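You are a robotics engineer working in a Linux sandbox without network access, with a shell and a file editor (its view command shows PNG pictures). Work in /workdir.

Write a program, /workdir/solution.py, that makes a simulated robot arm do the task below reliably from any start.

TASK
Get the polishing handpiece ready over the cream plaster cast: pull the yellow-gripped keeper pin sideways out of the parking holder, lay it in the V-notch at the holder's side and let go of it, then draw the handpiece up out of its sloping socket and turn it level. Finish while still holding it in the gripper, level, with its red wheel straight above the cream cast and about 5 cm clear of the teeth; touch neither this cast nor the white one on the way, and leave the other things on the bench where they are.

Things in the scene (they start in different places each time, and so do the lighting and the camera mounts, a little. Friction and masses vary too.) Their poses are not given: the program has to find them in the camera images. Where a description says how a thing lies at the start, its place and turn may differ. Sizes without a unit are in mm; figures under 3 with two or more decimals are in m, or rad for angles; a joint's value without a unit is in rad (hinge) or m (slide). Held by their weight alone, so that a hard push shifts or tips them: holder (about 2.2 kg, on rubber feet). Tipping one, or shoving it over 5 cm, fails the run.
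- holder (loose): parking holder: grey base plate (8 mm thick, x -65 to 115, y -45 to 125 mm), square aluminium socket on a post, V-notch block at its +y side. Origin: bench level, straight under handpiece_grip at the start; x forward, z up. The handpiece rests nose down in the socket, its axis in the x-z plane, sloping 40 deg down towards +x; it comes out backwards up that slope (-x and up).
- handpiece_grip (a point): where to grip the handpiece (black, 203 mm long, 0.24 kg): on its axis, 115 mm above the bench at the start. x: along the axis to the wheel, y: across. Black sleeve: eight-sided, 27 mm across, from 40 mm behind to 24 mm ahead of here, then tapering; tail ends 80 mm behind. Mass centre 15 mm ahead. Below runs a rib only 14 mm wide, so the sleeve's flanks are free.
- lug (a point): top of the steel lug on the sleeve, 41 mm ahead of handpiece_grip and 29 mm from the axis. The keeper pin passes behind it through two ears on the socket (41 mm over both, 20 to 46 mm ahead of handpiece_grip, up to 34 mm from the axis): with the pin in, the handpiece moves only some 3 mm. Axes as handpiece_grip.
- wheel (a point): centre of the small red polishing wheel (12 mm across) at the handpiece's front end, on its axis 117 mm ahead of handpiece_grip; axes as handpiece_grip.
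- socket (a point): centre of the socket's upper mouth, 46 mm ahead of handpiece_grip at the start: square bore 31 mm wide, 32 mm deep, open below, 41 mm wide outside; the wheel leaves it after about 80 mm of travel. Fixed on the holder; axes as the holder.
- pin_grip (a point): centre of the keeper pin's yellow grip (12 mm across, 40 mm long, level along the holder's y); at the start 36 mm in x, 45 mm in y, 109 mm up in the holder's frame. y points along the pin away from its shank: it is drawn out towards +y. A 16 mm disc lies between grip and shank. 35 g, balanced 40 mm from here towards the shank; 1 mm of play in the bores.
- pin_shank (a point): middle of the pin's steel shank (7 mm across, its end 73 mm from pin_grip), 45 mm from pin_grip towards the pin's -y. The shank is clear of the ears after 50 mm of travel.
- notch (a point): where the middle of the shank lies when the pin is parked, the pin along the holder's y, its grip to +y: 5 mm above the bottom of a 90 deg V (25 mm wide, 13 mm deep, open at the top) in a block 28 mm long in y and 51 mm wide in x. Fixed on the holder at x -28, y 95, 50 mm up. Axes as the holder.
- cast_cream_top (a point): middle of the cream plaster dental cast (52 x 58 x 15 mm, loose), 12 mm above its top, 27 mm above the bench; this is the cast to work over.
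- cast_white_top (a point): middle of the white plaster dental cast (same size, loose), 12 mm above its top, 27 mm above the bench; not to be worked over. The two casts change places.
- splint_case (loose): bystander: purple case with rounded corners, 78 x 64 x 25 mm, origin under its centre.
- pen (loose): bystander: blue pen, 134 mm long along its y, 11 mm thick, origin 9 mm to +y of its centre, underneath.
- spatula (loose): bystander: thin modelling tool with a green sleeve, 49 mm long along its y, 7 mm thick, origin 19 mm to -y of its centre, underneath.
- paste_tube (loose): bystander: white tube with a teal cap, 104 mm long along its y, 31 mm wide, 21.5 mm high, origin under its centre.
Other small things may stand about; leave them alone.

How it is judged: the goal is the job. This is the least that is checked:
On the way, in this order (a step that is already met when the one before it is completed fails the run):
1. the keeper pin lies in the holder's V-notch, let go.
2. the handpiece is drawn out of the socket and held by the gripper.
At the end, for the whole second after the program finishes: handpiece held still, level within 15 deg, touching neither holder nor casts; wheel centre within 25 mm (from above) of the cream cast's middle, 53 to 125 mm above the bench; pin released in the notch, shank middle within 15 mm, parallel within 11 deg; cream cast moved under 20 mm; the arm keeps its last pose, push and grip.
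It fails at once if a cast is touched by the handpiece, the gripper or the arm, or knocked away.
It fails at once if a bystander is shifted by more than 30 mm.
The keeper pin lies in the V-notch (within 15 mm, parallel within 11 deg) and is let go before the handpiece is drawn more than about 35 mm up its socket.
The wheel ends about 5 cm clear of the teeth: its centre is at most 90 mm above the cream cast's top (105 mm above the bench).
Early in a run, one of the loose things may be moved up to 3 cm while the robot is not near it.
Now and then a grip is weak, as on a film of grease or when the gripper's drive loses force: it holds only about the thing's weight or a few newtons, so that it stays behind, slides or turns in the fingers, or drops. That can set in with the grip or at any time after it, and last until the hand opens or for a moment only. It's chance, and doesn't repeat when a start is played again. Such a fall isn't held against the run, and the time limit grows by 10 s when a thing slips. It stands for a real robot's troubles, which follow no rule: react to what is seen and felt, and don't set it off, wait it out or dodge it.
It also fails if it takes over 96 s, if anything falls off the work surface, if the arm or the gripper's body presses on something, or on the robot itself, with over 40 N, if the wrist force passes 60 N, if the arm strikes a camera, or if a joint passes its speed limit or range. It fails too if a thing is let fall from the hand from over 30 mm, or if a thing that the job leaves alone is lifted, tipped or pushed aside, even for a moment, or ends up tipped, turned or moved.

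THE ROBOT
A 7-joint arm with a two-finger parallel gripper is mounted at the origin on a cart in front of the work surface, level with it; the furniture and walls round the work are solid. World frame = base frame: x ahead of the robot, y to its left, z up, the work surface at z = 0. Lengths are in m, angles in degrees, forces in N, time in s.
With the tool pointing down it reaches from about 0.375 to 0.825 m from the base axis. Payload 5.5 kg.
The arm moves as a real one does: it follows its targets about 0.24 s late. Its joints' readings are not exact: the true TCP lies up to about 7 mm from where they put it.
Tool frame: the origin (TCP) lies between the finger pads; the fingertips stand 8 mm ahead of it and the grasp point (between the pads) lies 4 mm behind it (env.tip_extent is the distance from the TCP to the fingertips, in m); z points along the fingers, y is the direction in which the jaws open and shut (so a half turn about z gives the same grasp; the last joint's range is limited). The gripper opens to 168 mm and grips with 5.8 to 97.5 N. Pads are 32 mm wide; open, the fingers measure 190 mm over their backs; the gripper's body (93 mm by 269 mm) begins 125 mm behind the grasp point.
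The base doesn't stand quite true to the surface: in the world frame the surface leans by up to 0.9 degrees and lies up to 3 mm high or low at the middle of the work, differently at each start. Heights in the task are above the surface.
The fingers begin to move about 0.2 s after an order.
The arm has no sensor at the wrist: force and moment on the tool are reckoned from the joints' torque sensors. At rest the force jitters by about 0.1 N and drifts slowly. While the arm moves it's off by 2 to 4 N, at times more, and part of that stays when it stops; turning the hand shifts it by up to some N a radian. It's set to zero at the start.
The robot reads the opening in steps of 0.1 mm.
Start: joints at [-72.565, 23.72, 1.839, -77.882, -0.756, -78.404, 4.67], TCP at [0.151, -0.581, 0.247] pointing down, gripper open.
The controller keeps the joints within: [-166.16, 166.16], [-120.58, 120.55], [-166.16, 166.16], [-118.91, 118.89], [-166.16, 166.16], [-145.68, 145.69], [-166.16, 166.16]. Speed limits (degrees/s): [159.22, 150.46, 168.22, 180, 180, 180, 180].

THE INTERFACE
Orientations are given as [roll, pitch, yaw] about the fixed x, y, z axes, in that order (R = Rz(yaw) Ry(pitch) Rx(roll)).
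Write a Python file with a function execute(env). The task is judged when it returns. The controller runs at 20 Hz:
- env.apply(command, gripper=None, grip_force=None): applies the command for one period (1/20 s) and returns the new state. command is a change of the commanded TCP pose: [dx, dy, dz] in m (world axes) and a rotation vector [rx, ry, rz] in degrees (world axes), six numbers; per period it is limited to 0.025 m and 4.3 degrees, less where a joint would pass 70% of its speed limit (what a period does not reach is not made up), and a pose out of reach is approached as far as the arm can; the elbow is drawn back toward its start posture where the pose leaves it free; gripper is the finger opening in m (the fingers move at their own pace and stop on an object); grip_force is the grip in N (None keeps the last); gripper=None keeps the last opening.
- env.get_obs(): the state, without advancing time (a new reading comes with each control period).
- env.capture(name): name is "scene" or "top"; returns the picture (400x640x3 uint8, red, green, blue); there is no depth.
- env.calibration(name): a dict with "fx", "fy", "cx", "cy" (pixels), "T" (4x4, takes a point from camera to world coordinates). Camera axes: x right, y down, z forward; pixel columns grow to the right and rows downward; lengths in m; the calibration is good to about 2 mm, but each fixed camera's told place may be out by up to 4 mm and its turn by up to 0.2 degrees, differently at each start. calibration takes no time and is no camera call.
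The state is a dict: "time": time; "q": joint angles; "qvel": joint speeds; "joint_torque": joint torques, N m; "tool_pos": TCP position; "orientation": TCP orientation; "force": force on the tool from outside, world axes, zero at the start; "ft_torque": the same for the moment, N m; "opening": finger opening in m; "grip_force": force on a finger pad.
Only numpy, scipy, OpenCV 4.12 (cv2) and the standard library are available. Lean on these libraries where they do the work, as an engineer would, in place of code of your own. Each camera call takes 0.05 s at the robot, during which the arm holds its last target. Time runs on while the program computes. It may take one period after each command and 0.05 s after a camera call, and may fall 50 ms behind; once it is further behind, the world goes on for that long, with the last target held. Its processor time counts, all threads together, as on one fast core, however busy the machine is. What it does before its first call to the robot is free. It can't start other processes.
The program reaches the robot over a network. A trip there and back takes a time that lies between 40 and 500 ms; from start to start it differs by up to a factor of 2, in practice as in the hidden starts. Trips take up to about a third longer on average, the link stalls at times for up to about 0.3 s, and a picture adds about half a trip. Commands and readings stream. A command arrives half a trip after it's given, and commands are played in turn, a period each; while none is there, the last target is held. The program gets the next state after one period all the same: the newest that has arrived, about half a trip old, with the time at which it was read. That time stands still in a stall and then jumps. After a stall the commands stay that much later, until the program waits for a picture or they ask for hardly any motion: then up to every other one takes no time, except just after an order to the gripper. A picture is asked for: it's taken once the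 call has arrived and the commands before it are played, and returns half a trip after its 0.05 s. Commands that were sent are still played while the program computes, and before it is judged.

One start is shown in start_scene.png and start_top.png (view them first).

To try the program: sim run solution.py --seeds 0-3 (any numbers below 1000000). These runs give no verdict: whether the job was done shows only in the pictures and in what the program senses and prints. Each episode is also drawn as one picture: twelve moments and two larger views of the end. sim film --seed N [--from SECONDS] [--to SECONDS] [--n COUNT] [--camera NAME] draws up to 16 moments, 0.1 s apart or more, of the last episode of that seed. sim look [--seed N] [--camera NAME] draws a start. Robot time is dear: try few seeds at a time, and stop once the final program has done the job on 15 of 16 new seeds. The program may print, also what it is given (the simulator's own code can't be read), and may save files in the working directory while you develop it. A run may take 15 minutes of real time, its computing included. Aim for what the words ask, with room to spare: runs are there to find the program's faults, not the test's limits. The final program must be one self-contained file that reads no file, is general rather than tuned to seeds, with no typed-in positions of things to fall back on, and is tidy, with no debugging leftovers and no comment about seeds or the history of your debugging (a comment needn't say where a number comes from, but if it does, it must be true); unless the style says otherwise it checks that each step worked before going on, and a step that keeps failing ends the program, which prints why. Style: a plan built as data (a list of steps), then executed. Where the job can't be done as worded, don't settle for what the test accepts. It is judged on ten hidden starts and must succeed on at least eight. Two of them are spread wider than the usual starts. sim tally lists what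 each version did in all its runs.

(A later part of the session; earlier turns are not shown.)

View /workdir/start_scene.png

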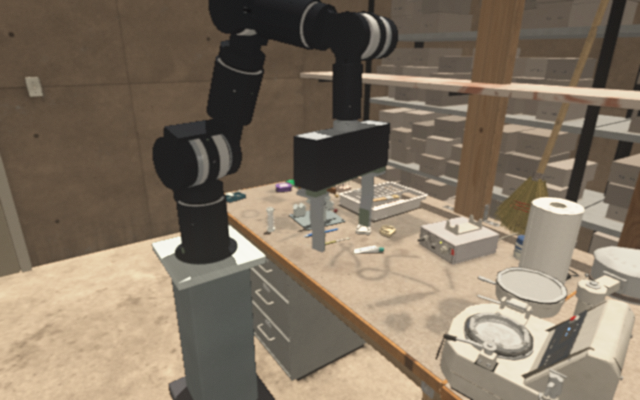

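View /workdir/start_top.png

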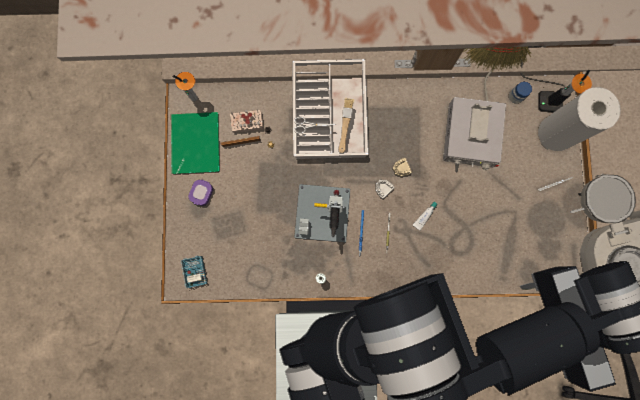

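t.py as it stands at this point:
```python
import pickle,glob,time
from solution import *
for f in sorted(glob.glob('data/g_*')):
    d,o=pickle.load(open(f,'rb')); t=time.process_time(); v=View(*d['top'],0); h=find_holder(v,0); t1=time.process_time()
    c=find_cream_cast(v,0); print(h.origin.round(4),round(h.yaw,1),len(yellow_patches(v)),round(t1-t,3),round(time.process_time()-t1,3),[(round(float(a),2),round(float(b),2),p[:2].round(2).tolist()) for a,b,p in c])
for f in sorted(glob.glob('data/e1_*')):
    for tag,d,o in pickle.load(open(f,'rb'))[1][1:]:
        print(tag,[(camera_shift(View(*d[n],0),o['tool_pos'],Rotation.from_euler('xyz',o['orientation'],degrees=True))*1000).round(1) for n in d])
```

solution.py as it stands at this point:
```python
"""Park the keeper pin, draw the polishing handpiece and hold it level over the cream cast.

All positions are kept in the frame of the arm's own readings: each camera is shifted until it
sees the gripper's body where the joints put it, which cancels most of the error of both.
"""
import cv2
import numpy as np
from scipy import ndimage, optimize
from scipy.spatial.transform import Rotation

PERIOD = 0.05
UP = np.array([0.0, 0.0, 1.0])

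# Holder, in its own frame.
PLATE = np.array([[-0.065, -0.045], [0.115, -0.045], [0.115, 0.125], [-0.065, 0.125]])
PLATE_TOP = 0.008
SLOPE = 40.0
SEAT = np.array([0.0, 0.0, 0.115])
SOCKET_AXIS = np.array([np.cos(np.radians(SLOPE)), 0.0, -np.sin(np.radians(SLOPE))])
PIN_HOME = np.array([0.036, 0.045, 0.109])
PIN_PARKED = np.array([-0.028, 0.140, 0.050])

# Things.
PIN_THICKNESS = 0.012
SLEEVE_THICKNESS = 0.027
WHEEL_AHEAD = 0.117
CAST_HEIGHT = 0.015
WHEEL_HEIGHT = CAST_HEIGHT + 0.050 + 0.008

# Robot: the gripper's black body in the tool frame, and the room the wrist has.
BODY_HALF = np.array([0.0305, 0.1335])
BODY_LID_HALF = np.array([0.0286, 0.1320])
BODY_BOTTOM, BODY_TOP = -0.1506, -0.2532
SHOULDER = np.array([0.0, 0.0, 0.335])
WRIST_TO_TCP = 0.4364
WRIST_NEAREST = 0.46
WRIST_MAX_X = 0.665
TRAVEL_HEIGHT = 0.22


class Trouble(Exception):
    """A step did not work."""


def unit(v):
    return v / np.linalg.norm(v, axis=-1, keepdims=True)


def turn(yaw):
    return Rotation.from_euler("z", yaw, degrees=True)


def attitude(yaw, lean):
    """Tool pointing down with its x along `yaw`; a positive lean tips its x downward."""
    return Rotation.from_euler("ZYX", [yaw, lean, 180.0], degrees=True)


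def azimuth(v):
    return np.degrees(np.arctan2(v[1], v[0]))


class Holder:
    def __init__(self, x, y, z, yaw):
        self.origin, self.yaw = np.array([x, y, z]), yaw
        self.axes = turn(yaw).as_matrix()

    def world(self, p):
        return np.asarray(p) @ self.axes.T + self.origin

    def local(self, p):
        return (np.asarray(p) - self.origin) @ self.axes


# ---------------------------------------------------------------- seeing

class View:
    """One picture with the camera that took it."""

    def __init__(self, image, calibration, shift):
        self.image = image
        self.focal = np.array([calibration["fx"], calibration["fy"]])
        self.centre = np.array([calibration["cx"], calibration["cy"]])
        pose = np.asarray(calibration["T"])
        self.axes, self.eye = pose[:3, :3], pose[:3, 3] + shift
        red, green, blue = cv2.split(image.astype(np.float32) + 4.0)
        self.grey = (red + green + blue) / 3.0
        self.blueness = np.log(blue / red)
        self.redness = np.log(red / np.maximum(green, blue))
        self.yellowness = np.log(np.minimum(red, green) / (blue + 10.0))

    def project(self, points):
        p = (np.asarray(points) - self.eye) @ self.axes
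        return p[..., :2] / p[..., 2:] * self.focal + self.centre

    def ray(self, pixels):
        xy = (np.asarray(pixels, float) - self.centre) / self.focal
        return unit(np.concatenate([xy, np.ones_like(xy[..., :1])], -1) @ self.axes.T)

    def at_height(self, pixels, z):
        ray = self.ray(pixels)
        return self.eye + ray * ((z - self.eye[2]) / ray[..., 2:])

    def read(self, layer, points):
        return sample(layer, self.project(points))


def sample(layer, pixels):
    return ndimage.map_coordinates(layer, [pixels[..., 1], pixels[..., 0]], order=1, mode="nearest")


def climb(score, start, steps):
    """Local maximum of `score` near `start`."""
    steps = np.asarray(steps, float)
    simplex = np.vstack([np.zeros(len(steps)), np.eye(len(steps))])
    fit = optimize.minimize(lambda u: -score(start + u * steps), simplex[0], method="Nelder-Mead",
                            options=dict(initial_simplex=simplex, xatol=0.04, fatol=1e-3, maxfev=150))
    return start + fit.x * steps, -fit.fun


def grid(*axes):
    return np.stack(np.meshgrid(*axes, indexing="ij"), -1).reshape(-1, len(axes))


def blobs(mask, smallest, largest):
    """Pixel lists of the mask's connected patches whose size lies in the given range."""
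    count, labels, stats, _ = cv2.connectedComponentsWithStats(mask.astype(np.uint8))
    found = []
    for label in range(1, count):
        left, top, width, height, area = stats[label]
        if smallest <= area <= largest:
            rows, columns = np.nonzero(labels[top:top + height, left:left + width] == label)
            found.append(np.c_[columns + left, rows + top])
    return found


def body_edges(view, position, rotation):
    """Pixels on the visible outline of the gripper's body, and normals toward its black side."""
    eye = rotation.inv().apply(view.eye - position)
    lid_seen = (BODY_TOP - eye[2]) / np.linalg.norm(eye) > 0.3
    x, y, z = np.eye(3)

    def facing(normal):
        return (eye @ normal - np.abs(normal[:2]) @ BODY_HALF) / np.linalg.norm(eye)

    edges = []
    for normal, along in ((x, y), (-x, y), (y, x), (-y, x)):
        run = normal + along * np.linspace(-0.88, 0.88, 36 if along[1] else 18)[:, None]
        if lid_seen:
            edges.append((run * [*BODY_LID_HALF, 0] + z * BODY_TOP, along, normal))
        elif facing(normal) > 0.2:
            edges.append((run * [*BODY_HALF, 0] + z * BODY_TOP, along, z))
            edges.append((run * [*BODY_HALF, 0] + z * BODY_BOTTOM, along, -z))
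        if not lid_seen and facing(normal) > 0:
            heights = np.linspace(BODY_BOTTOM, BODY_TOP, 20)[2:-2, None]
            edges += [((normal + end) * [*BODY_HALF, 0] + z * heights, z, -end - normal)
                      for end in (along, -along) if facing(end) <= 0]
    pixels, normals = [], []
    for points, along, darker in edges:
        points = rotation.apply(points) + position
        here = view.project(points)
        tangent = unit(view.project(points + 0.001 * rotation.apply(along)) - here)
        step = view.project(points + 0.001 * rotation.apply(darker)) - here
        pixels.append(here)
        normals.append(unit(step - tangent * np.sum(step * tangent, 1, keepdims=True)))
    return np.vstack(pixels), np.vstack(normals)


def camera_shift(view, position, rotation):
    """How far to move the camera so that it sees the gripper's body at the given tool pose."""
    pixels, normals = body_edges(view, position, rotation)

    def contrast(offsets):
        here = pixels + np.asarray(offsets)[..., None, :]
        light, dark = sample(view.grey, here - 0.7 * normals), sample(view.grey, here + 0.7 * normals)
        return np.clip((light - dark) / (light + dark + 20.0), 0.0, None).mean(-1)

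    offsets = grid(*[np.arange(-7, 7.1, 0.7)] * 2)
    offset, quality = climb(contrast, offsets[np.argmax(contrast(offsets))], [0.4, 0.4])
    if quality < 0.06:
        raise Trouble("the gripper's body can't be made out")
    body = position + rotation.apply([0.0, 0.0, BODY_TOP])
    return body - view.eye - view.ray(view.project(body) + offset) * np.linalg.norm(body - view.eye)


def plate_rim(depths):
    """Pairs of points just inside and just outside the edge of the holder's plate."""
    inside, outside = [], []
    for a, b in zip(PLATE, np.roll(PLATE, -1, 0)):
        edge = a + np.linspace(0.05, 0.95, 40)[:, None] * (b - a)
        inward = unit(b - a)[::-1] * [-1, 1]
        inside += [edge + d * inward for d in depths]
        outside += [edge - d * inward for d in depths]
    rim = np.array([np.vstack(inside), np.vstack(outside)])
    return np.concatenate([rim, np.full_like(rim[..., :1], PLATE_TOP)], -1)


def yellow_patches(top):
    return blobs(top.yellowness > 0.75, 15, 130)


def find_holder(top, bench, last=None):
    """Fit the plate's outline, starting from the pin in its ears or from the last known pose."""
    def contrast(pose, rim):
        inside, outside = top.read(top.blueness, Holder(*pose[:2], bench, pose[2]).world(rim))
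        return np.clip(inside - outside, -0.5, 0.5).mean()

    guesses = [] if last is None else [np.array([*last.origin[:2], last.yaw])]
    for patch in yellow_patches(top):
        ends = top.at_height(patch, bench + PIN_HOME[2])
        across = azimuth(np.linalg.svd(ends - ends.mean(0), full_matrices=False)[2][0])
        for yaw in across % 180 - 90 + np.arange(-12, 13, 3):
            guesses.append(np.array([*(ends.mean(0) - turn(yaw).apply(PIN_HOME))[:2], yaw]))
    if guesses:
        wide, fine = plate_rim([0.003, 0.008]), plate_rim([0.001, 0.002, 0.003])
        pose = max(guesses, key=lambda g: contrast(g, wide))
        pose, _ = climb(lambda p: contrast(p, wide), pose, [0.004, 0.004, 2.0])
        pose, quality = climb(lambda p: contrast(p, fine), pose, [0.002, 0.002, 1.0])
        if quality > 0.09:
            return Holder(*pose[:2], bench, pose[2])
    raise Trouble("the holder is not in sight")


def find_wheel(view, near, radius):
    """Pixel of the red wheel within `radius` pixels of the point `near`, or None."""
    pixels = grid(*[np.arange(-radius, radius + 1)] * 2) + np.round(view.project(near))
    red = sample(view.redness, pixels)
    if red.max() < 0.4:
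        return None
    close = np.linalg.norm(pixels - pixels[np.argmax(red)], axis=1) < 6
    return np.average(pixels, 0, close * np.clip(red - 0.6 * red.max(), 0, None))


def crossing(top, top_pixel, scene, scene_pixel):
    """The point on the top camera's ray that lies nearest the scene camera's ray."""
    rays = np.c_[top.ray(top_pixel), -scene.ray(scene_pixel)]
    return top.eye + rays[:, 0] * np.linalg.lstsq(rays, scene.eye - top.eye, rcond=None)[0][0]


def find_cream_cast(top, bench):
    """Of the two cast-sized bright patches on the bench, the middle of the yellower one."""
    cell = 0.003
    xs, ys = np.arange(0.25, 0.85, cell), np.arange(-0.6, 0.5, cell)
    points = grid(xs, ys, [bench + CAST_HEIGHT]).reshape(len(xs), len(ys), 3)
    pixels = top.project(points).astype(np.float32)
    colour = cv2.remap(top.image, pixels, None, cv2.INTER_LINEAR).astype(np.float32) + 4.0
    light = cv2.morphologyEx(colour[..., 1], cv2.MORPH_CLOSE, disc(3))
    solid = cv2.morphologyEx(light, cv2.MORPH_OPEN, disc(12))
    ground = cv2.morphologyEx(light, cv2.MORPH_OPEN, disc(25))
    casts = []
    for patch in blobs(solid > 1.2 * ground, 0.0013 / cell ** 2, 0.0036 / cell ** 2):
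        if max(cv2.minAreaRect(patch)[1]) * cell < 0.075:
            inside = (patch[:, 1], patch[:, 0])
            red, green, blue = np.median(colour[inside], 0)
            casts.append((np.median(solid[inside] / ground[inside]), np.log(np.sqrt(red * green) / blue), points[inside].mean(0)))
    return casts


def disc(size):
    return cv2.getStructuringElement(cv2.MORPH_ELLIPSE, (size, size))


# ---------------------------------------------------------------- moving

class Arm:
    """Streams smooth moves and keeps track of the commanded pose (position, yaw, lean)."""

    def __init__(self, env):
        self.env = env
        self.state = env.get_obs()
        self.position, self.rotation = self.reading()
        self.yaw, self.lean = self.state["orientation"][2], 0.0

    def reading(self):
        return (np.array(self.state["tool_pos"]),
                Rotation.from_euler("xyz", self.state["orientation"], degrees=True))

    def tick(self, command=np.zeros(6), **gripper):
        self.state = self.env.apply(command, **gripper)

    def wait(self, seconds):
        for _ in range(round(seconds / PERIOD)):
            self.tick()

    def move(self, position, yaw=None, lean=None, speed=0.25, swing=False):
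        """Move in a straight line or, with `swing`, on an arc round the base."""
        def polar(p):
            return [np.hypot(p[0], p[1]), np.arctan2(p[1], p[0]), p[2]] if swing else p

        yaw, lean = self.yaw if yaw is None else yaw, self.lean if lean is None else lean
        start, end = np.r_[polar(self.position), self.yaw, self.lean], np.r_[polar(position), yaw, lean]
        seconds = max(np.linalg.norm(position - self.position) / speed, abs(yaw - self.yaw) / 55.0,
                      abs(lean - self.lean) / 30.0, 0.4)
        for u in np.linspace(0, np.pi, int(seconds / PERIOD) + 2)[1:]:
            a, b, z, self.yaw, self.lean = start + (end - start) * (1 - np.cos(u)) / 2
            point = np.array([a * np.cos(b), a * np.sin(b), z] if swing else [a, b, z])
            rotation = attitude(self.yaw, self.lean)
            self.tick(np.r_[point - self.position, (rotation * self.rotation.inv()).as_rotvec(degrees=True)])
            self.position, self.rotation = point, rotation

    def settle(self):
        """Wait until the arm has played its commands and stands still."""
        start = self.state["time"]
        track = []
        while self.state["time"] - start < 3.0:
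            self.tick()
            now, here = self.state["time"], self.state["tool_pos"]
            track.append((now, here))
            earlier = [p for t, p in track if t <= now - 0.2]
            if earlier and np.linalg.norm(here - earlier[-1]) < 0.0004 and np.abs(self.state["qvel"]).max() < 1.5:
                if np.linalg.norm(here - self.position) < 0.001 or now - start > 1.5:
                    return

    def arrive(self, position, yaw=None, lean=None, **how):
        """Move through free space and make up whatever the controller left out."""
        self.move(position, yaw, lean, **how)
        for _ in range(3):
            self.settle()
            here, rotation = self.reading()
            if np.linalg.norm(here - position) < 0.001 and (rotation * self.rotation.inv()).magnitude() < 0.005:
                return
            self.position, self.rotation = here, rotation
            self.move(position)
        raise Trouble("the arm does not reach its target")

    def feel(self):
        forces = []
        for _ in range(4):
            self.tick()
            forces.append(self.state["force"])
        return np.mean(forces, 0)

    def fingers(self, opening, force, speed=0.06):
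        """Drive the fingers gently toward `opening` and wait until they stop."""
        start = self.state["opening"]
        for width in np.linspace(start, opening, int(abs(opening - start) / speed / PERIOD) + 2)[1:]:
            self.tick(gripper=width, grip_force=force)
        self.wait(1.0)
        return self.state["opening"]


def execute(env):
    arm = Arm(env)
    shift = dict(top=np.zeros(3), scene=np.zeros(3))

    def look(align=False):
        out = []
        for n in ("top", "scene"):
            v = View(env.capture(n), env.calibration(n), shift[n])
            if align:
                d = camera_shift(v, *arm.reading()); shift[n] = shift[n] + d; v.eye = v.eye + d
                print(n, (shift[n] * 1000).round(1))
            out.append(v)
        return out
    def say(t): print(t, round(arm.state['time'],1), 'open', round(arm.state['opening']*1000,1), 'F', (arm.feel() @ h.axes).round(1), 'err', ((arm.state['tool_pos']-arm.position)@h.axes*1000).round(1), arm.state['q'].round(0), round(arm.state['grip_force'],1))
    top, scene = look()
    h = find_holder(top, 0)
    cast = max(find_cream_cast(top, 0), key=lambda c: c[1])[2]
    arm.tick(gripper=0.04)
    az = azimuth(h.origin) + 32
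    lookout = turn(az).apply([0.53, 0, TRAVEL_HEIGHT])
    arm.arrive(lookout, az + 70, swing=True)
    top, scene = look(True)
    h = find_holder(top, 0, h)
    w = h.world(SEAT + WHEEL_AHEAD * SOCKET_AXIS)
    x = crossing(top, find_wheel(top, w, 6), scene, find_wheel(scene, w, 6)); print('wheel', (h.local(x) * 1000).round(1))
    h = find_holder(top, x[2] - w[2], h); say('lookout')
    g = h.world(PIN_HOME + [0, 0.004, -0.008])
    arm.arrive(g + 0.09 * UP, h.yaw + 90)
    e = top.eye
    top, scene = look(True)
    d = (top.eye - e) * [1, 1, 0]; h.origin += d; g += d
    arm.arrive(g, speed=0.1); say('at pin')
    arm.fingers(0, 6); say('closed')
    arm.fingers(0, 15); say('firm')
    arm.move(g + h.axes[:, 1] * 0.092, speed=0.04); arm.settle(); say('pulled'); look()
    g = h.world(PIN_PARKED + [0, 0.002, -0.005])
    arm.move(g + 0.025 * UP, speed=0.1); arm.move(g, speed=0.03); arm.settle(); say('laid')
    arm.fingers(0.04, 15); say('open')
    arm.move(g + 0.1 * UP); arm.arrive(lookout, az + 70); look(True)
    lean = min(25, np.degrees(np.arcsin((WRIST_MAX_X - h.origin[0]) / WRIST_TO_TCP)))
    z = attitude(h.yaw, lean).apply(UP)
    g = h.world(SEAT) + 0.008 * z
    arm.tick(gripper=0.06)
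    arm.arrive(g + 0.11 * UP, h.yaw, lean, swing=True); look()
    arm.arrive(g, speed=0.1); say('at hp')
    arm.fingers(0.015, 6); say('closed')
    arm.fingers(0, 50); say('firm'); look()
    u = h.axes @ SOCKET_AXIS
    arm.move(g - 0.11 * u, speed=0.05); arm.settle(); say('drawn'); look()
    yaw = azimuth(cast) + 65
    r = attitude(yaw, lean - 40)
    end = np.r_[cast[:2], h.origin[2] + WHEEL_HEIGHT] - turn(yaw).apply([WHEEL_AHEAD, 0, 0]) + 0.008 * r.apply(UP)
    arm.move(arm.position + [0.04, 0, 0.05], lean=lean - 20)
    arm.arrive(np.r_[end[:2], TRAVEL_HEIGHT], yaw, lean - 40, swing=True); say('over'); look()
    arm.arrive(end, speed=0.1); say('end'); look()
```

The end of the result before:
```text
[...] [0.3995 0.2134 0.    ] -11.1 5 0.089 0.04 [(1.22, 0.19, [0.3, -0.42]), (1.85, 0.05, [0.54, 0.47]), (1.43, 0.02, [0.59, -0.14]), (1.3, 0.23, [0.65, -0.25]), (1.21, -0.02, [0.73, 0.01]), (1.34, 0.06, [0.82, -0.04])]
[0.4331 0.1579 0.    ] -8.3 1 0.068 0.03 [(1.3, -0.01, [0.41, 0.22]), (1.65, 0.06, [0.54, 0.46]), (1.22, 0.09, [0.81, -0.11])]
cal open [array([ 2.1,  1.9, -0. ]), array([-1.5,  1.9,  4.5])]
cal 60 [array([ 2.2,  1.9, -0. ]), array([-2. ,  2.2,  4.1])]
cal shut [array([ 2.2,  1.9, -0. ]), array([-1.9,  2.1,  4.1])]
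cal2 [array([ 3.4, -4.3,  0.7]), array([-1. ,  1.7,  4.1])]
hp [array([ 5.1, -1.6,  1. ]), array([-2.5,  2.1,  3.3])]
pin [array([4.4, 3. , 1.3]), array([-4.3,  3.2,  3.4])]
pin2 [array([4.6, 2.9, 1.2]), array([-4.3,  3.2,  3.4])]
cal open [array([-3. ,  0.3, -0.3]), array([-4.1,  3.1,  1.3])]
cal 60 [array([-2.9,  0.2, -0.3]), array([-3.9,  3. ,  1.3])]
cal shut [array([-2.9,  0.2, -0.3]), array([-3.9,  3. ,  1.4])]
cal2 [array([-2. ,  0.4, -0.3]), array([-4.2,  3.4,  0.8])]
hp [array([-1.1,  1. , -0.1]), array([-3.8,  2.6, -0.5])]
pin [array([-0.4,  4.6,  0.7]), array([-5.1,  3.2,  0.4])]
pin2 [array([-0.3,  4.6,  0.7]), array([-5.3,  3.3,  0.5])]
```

```bash
cd /workdir; cat > t.py <<'E'
import pickle,glob,time
from solution import *
ims=[]
for f in sorted(glob.glob('data/g_*')):
    d,o=pickle.load(open(f,'rb')); top=View(*d['top'],0); t=time.process_time()
    cell = 0.003
    xs, ys = np.arange(0.25, 0.85, cell), np.arange(-0.6, 0.5, cell)
    points = grid(xs, ys, [CAST_HEIGHT]).reshape(len(xs), len(ys), 3)
    pixels = top.project(points).astype(np.float32)
    im = cv2.remap(top.image, pixels, None, cv2.INTER_LINEAR)
    g=cv2.morphologyEx(im[...,1],cv2.MORPH_CLOSE,disc(5))
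    ground=cv2.medianBlur(im[...,1],45)
    m=(g>1.15*ground).astype(np.uint8)
    m2=cv2.morphologyEx(m,cv2.MORPH_OPEN,disc(11))
    out=[]
    for p in blobs(m2,.001/cell**2,.0040/cell**2):
        i=(p[:,1],p[:,0]); c=np.median(im[i],0); ctr=points[i].mean(0)
        a=np.linspace(0,2*np.pi,48,endpoint=False); ring=ctr+.045*np.c_[np.cos(a),np.sin(a),0*a]
        rc=np.array([top.read(top.image[...,k].astype(float),ring) for k in range(3)]).T
        bench=np.median(im.reshape(-1,3),0)
        ch=lambda c:np.log((c[...,[0,2]]+4)/(c[...,1:2]+4))
        frac=(np.linalg.norm(ch(rc)-ch(bench),axis=1)<.1).mean()
        out.append('(%.2f %.2f) A%d L%d r%.2f y%.2f rg%.2f f%.2f'%(ctr[0],ctr[1],len(p)*9,max(cv2.minAreaRect(p)[1])*3,np.median(g[i]/ground[i]),np.log(c[1]/c[2]),np.log(c[0]/c[1]),frac))
    print(round(time.process_time()-t,3),' | '.join(out))
    v=im[...,::-1].copy(); v[(m2>0)&(cv2.erode(m2,disc(3))==0)]=(0,0,255); ims.append(cv2.resize(v[::-1,::-1],None,fx=1.7,fy=1.7))
ims.append(ims[0]*0)
cv2.imwrite('v.png',cv2.vconcat([cv2.hconcat(ims[i:i+3]) for i in range(0,15,3)]))
E
python3 t.py
```

View /workdir/v.png

```text
0.045 (0.49 -0.22) A1845 L48 r1.56 y0.13 rg0.06 f1.00 | (0.54 0.45) A1332 L42 r1.38 y0.08 rg0.09 f0.83 | (0.56 0.17) A1080 L36 r1.30 y0.09 rg0.01 f0.08 | (0.65 -0.21) A2088 L48 r1.68 y0.30 rg0.11 f1.00 | (0.68 -0.12) A3456 L75 r1.55 y0.14 rg0.09 f0.94 | (0.78 0.29) A1152 L36 r1.25 y0.20 rg0.19 f0.90 | (0.80 -0.12) A1854 L45 r1.25 y0.14 rg0.09 f0.75
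0.038 (0.55 0.41) A1404 L44 r1.37 y0.04 rg0.06 f0.75 | (0.57 -0.07) A2079 L54 r1.60 y0.08 rg0.04 f1.00 | (0.58 -0.37) A1962 L50 r1.44 y0.24 rg0.11 f1.00 | (0.81 -0.14) A2439 L69 r1.31 y0.09 rg0.07 f0.77 | (0.80 0.29) A1287 L41 r1.26 y0.15 rg0.17 f0.85
0.036 (0.48 0.12) A1242 L42 r1.24 y0.04 rg-0.06 f0.33 | (0.53 -0.22) A1917 L53 r1.52 y0.09 rg0.05 f1.00 | (0.55 0.44) A1377 L42 r1.39 y0.05 rg0.08 f0.81 | (0.63 -0.25) A2160 L50 r1.62 y0.27 rg0.11 f1.00 | (0.80 0.29) A1422 L44 r1.26 y0.16 rg0.18 f0.88
0.04 (0.51 -0.10) A1377 L42 r1.45 y0.23 rg0.11 f1.00 | (0.55 0.39) A1413 L45 r1.39 y0.01 rg0.07 f0.79 | (0.56 -0.26) A2277 L53 r1.64 y0.07 rg0.04 f1.00 | (0.58 0.11) A2367 L60 r1.29 y-0.01 rg-0.01 f0.52 | (0.70 -0.13) A3618 L75 r1.49 y0.06 rg0.07 f1.00 | (0.79 0.28) A1395 L45 r1.26 y0.13 rg0.17 f0.83 | (0.82 -0.14) A2421 L66 r1.30 y0.07 rg0.08 f0.79 | (0.84 0.03) A2169 L120 r1.31 y0.05 rg0.05 f0.96
0.044 (0.51 0.44) A1359 L41 r1.37 y0.03 rg-0.05 f0.81 | (0.55 -0.06) A1152 L39 r1.41 y0.19 rg-0.05 f1.00 | (0.56 -0.16) A1485 L42 r1.44 y-0.04 rg-0.04 f1.00 | (0.68 -0.13) A2349 L57 r1.58 y-0.01 rg-0.05 f0.54 | (0.72 0.08) A1422 L45 r1.30 y-0.00 rg-0.03 f0.46 | (0.79 0.28) A1233 L38 r1.25 y0.15 rg0.00 f0.85
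0.038 (0.48 -0.03) A1368 L42 r1.39 y-0.04 rg-0.04 f1.00 | (0.50 0.45) A1431 L42 r1.38 y0.06 rg-0.05 f0.90 | (0.59 -0.28) A1620 L49 r1.52 y0.21 rg-0.05 f1.00 | (0.69 -0.12) A3015 L69 r1.46 y0.04 rg-0.05 f0.62 | (0.83 0.04) A3816 L105 r1.42 y0.02 rg-0.04 f0.19
0.038 (0.52 -0.22) A1071 L36 r1.38 y0.16 rg-0.02 f0.98 | (0.54 0.44) A1296 L42 r1.37 y0.00 rg-0.02 f0.92 | (0.65 -0.24) A2151 L51 r1.55 y-0.01 rg-0.01 f1.00 | (0.69 -0.13) A2304 L54 r1.54 y-0.01 rg-0.01 f0.56 | (0.79 0.28) A1755 L54 r1.24 y0.12 rg0.03 f0.88 | (0.84 0.03) A1413 L75 r1.37 y-0.01 rg0.00 f0.48
0.042 (0.50 -0.16) A1278 L38 r1.46 y0.25 rg0.00 f1.00 | (0.55 0.47) A1314 L40 r1.40 y0.03 rg0.06 f0.79 | (0.57 0.14) A1305 L45 r1.22 y0.01 rg-0.04 f0.58 | (0.61 -0.17) A1962 L48 r1.66 y0.04 rg-0.02 f1.00 | (0.79 0.29) A1971 L60 r1.27 y0.14 rg0.10 f0.90 | (0.82 -0.13) A2691 L66 r1.33 y0.07 rg-0.02 f0.54
0.051 (0.50 0.43) A1386 L40 r1.39 y0.10 rg-0.05 f0.75 | (0.55 0.23) A1170 L39 r1.30 y0.09 rg0.00 f0.10 | (0.56 -0.34) A1665 L45 r1.41 y0.04 rg-0.05 f1.00 | (0.58 -0.15) A1656 L45 r1.49 y0.26 rg-0.03 f1.00 | (0.69 -0.13) A3573 L69 r1.51 y0.08 rg-0.06 f0.65 | (0.79 0.28) A1719 L54 r1.27 y0.21 rg0.01 f0.85 | (0.81 -0.14) A1827 L57 r1.25 y0.08 rg-0.04 f0.48 | (0.83 0.03) A3357 L93 r1.42 y0.05 rg-0.05 f0.15
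0.043 (0.49 -0.39) A1431 L45 r1.45 y0.25 rg-0.02 f1.00 | (0.52 0.12) A1863 L48 r1.28 y-0.01 rg-0.01 f0.46 | (0.56 0.45) A1332 L42 r1.40 y0.04 rg0.04 f0.85 | (0.65 -0.21) A1917 L48 r1.75 y0.03 rg-0.02 f1.00 | (0.70 -0.13) A3933 L78 r1.43 y0.06 rg-0.03 f0.62 | (0.82 -0.14) A2277 L66 r1.29 y0.06 rg-0.02 f0.56 | (0.80 0.29) A1215 L40 r1.25 y0.16 rg0.09 f0.85 | (0.84 0.04) A1710 L105 r1.42 y0.02 rg0.00 f0.50
0.051 (0.53 0.45) A1305 L42 r1.35 y0.05 rg0.09 f0.79 | (0.56 -0.26) A2151 L51 r1.56 y0.10 rg0.05 f1.00 | (0.55 -0.04) A1224 L39 r1.29 y0.02 rg0.02 f0.12 | (0.63 -0.23) A2313 L52 r1.63 y0.24 rg0.12 f1.00 | (0.69 -0.12) A3807 L75 r1.52 y0.10 rg0.08 f0.96 | (0.80 -0.13) A1926 L48 r1.27 y0.10 rg0.08 f0.75 | (0.79 0.29) A1143 L39 r1.24 y0.16 rg0.18 f0.88 | (0.83 0.05) A3663 L125 r1.39 y0.09 rg0.07 f0.92
0.043 (0.50 -0.27) A1647 L44 r1.45 y0.24 rg0.11 f1.00 | (0.52 0.17) A1080 L36 r1.44 y0.04 rg0.01 f0.06 | (0.52 0.41) A1386 L42 r1.39 y0.03 rg0.07 f0.81 | (0.57 -0.40) A1827 L46 r1.55 y0.07 rg0.04 f1.00 | (0.69 -0.14) A2322 L66 r1.74 y0.07 rg0.08 f1.00 | (0.69 -0.08) A2331 L66 r1.32 y0.21 rg0.16 f0.94 | (0.78 0.28) A1854 L51 r1.31 y0.14 rg0.18 f0.96 | (0.82 -0.13) A1512 L47 r1.30 y0.09 rg0.08 f0.77
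0.043 (0.37 0.20) A2412 L70 r1.20 y-0.02 rg-0.01 f0.56 | (0.48 0.17) A1854 L55 r1.29 y-0.03 rg-0.00 f0.54 | (0.53 0.47) A1314 L42 r1.40 y0.02 rg0.06 f0.73 | (0.59 -0.15) A1935 L50 r1.62 y0.03 rg-0.02 f1.00 | (0.65 -0.25) A1971 L48 r1.72 y0.23 rg0.04 f1.00 | (0.81 -0.13) A3051 L69 r1.26 y0.07 rg0.00 f0.52
0.046 (0.49 -0.14) A1737 L50 r1.52 y0.08 rg0.03 f1.00 | (0.50 0.14) A3213 L84 r1.29 y0.01 rg-0.06 f0.40 | (0.54 -0.30) A1602 L46 r1.45 y0.24 rg0.09 f1.00 | (0.54 0.45) A1323 L40 r1.36 y0.03 rg0.05 f0.90 | (0.70 -0.13) A3852 L75 r1.47 y0.07 rg0.05 f1.00 | (0.79 0.29) A1179 L38 r1.25 y0.14 rg0.16 f0.85 | (0.82 -0.13) A2754 L66 r1.29 y0.08 rg0.05 f0.79
```

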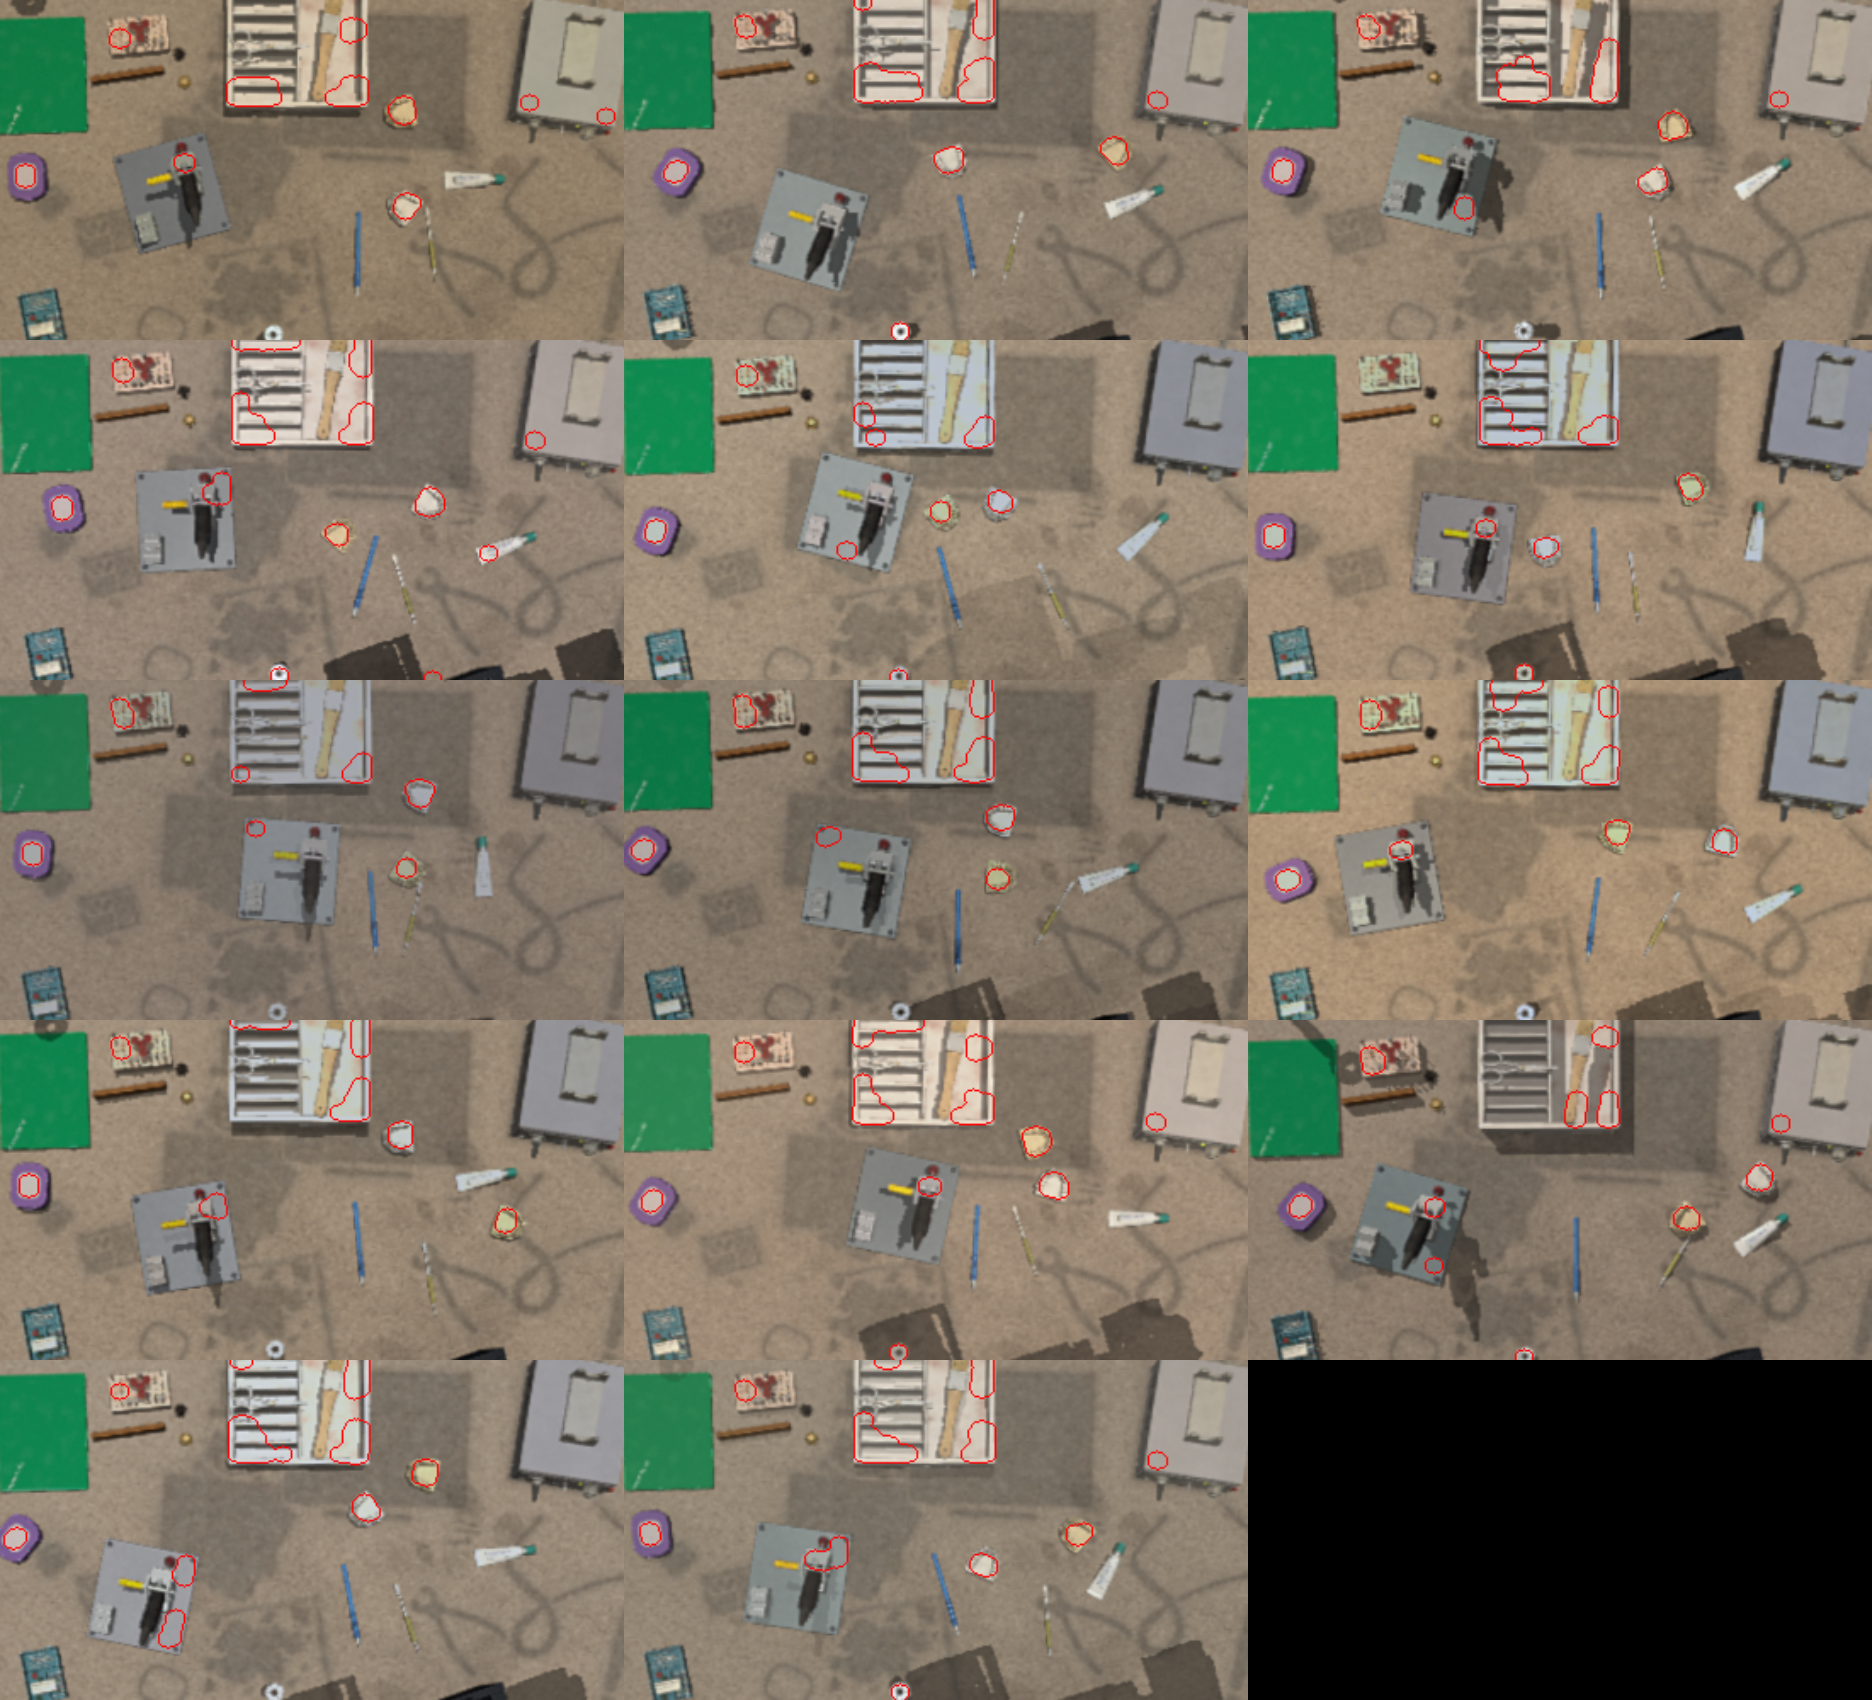

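```bash
cd /workdir; python3 - <<'E'
import re
s=open('solution.py').read()
a=s.index('def find_cream_cast'); b=s.index('def disc(')
s=s[:a]+'''def find_casts(top, bench):
    """Middles of the cream and the white cast: bright, cast-sized islands on the bench."""
    cell = 0.003
    xs, ys = np.arange(0.25, 0.85, cell), np.arange(-0.65, 0.5, cell)
    points = grid(xs, ys, [bench + CAST_HEIGHT]).reshape(len(xs), len(ys), 3)
    colour = cv2.remap(top.image, top.project(points).astype(np.float32), None, cv2.INTER_LINEAR)
    green = colour[..., 1].copy()
    ground = np.minimum(cv2.medianBlur(green, 45), 1.05 * np.median(green)) + 1.0
    bright = green > 1.17 * ground
    rough = cv2.morphologyEx(green, cv2.MORPH_BLACKHAT, disc(5)) > 0.2 * ground
    solid = cv2.morphologyEx((bright | rough).astype(np.uint8), cv2.MORPH_CLOSE, disc(3))
    depth = cv2.distanceTransform(solid, cv2.DIST_L2, cv2.DIST_MASK_PRECISE) * cell
    rows, columns = np.mgrid[-17:18, -17:18]
    radius = np.hypot(rows, columns) * cell
    found = []
    for peak in blobs((depth == cv2.dilate(depth, disc(15))) & (depth > 0.019) & (depth < 0.034), 1, 20):
        near = (np.clip(rows + peak[0, 1], 0, len(xs) - 1), np.clip(columns + peak[0, 0], 0, len(ys) - 1))
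        filled, core = solid[near] > 0, radius < 0.018
        red, lit, blue = np.median(colour[near][core], 0) + 4.0
        purple = np.mean(colour[near][radius < 0.035][:, 2] > 1.25 * green[near][radius < 0.035] + 10)
        likeness = min(bright[near][core].mean(), 0.7) - filled[(radius > 0.04) & (radius < 0.05)].mean() - 2 * purple
        found.append((likeness, np.log(np.sqrt(red * lit) / blue), points[near][filled & (radius < 0.035)].mean(0)))
    return sorted(found, key=lambda cast: -cast[0])


'''+s[b:]
open('solution.py','w').write(s)
E
cat > t.py <<'E'
import pickle,glob,time
from solution import *
ims=[]
for f in sorted(glob.glob('data/g_*')):
    d,o=pickle.load(open(f,'rb')); v=View(*d['top'],0); t1=time.process_time()
    c=find_casts(v,0); print(round(time.process_time()-t1,3),[(round(float(a),2),round(float(b),2),p[:2].round(2).tolist()) for a,b,p in c[:4]])
    for a,b,p in c[:2]:
        im=cv2.resize(cv2.getRectSubPix(v.image,(31,31),tuple(v.project(p)))[...,::-1],None,fx=6,fy=6); cv2.circle(im,(93,93),2,(0,0,255),-1); ims.append(im)
cv2.imwrite('v.png',cv2.vconcat([cv2.hconcat(ims[i:i+7]) for i in range(0,28,7)]))
E
python3 t.py
```

View /workdir/v.png

```text
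0.036 [(0.7, 0.36, [0.65, -0.21]), (0.66, 0.17, [0.48, -0.22]), (0.55, 0.0, [0.25, 0.02]), (0.1, 0.17, [0.8, -0.12])]
0.034 [(0.7, 0.11, [0.56, -0.08]), (0.7, 0.29, [0.58, -0.37]), (0.27, 0.13, [0.75, -0.53]), (0.2, 0.13, [0.78, -0.54])]
0.033 [(0.7, 0.13, [0.53, -0.22]), (0.69, 0.31, [0.62, -0.25]), (0.41, 0.13, [0.68, -0.13]), (0.35, 0.15, [0.78, -0.53])]
0.034 [(0.7, 0.09, [0.56, -0.26]), (0.53, -0.01, [0.59, 0.12]), (0.43, 0.11, [0.79, -0.54]), (0.37, 0.11, [0.78, -0.54])]
0.033 [(0.7, 0.16, [0.54, -0.06]), (0.7, -0.07, [0.56, -0.17]), (0.51, -0.01, [0.58, 0.02]), (0.26, 0.01, [0.83, -0.13])]
0.032 [(0.7, -0.05, [0.48, -0.03]), (0.7, 0.19, [0.59, -0.28]), (0.3, 0.17, [0.77, 0.28]), (0.09, -0.02, [0.8, -0.12])]
0.031 [(0.7, -0.04, [0.65, -0.24]), (0.1, -0.04, [0.8, -0.12]), (-0.2, 0.05, [0.69, -0.01]), (-0.34, -0.01, [0.54, 0.45])]
0.03 [(0.7, 0.24, [0.5, -0.16]), (0.7, 0.02, [0.6, -0.17]), (0.04, 0.04, [0.8, -0.12]), (-0.37, 0.06, [0.55, 0.47])]
0.032 [(0.7, -0.0, [0.56, -0.34]), (0.7, 0.24, [0.58, -0.15]), (0.17, 0.03, [0.8, -0.12]), (-0.01, 0.15, [0.84, -0.06])]
0.035 [(0.7, 0.24, [0.49, -0.39]), (0.69, 0.24, [0.49, -0.39]), (0.69, 0.01, [0.64, -0.21]), (0.49, -0.03, [0.53, 0.13])]
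0.032 [(0.7, 0.12, [0.55, -0.26]), (0.7, 0.31, [0.63, -0.23]), (0.13, 0.13, [0.84, -0.13]), (0.06, 0.12, [0.8, -0.12])]
0.037 [(0.69, 0.1, [0.57, -0.4]), (0.68, 0.29, [0.5, -0.27]), (0.43, 0.11, [0.68, -0.13]), (0.4, 0.23, [0.78, 0.27])]
0.032 [(0.7, 0.02, [0.58, -0.15]), (0.7, 0.24, [0.65, -0.25]), (0.15, -0.02, [0.45, 0.19]), (0.11, 0.04, [0.8, -0.12])]
0.032 [(0.7, 0.09, [0.49, -0.14]), (0.16, 0.06, [0.84, -0.47]), (0.1, 0.1, [0.81, -0.12]), (-0.02, 0.06, [0.76, -0.46])]
```

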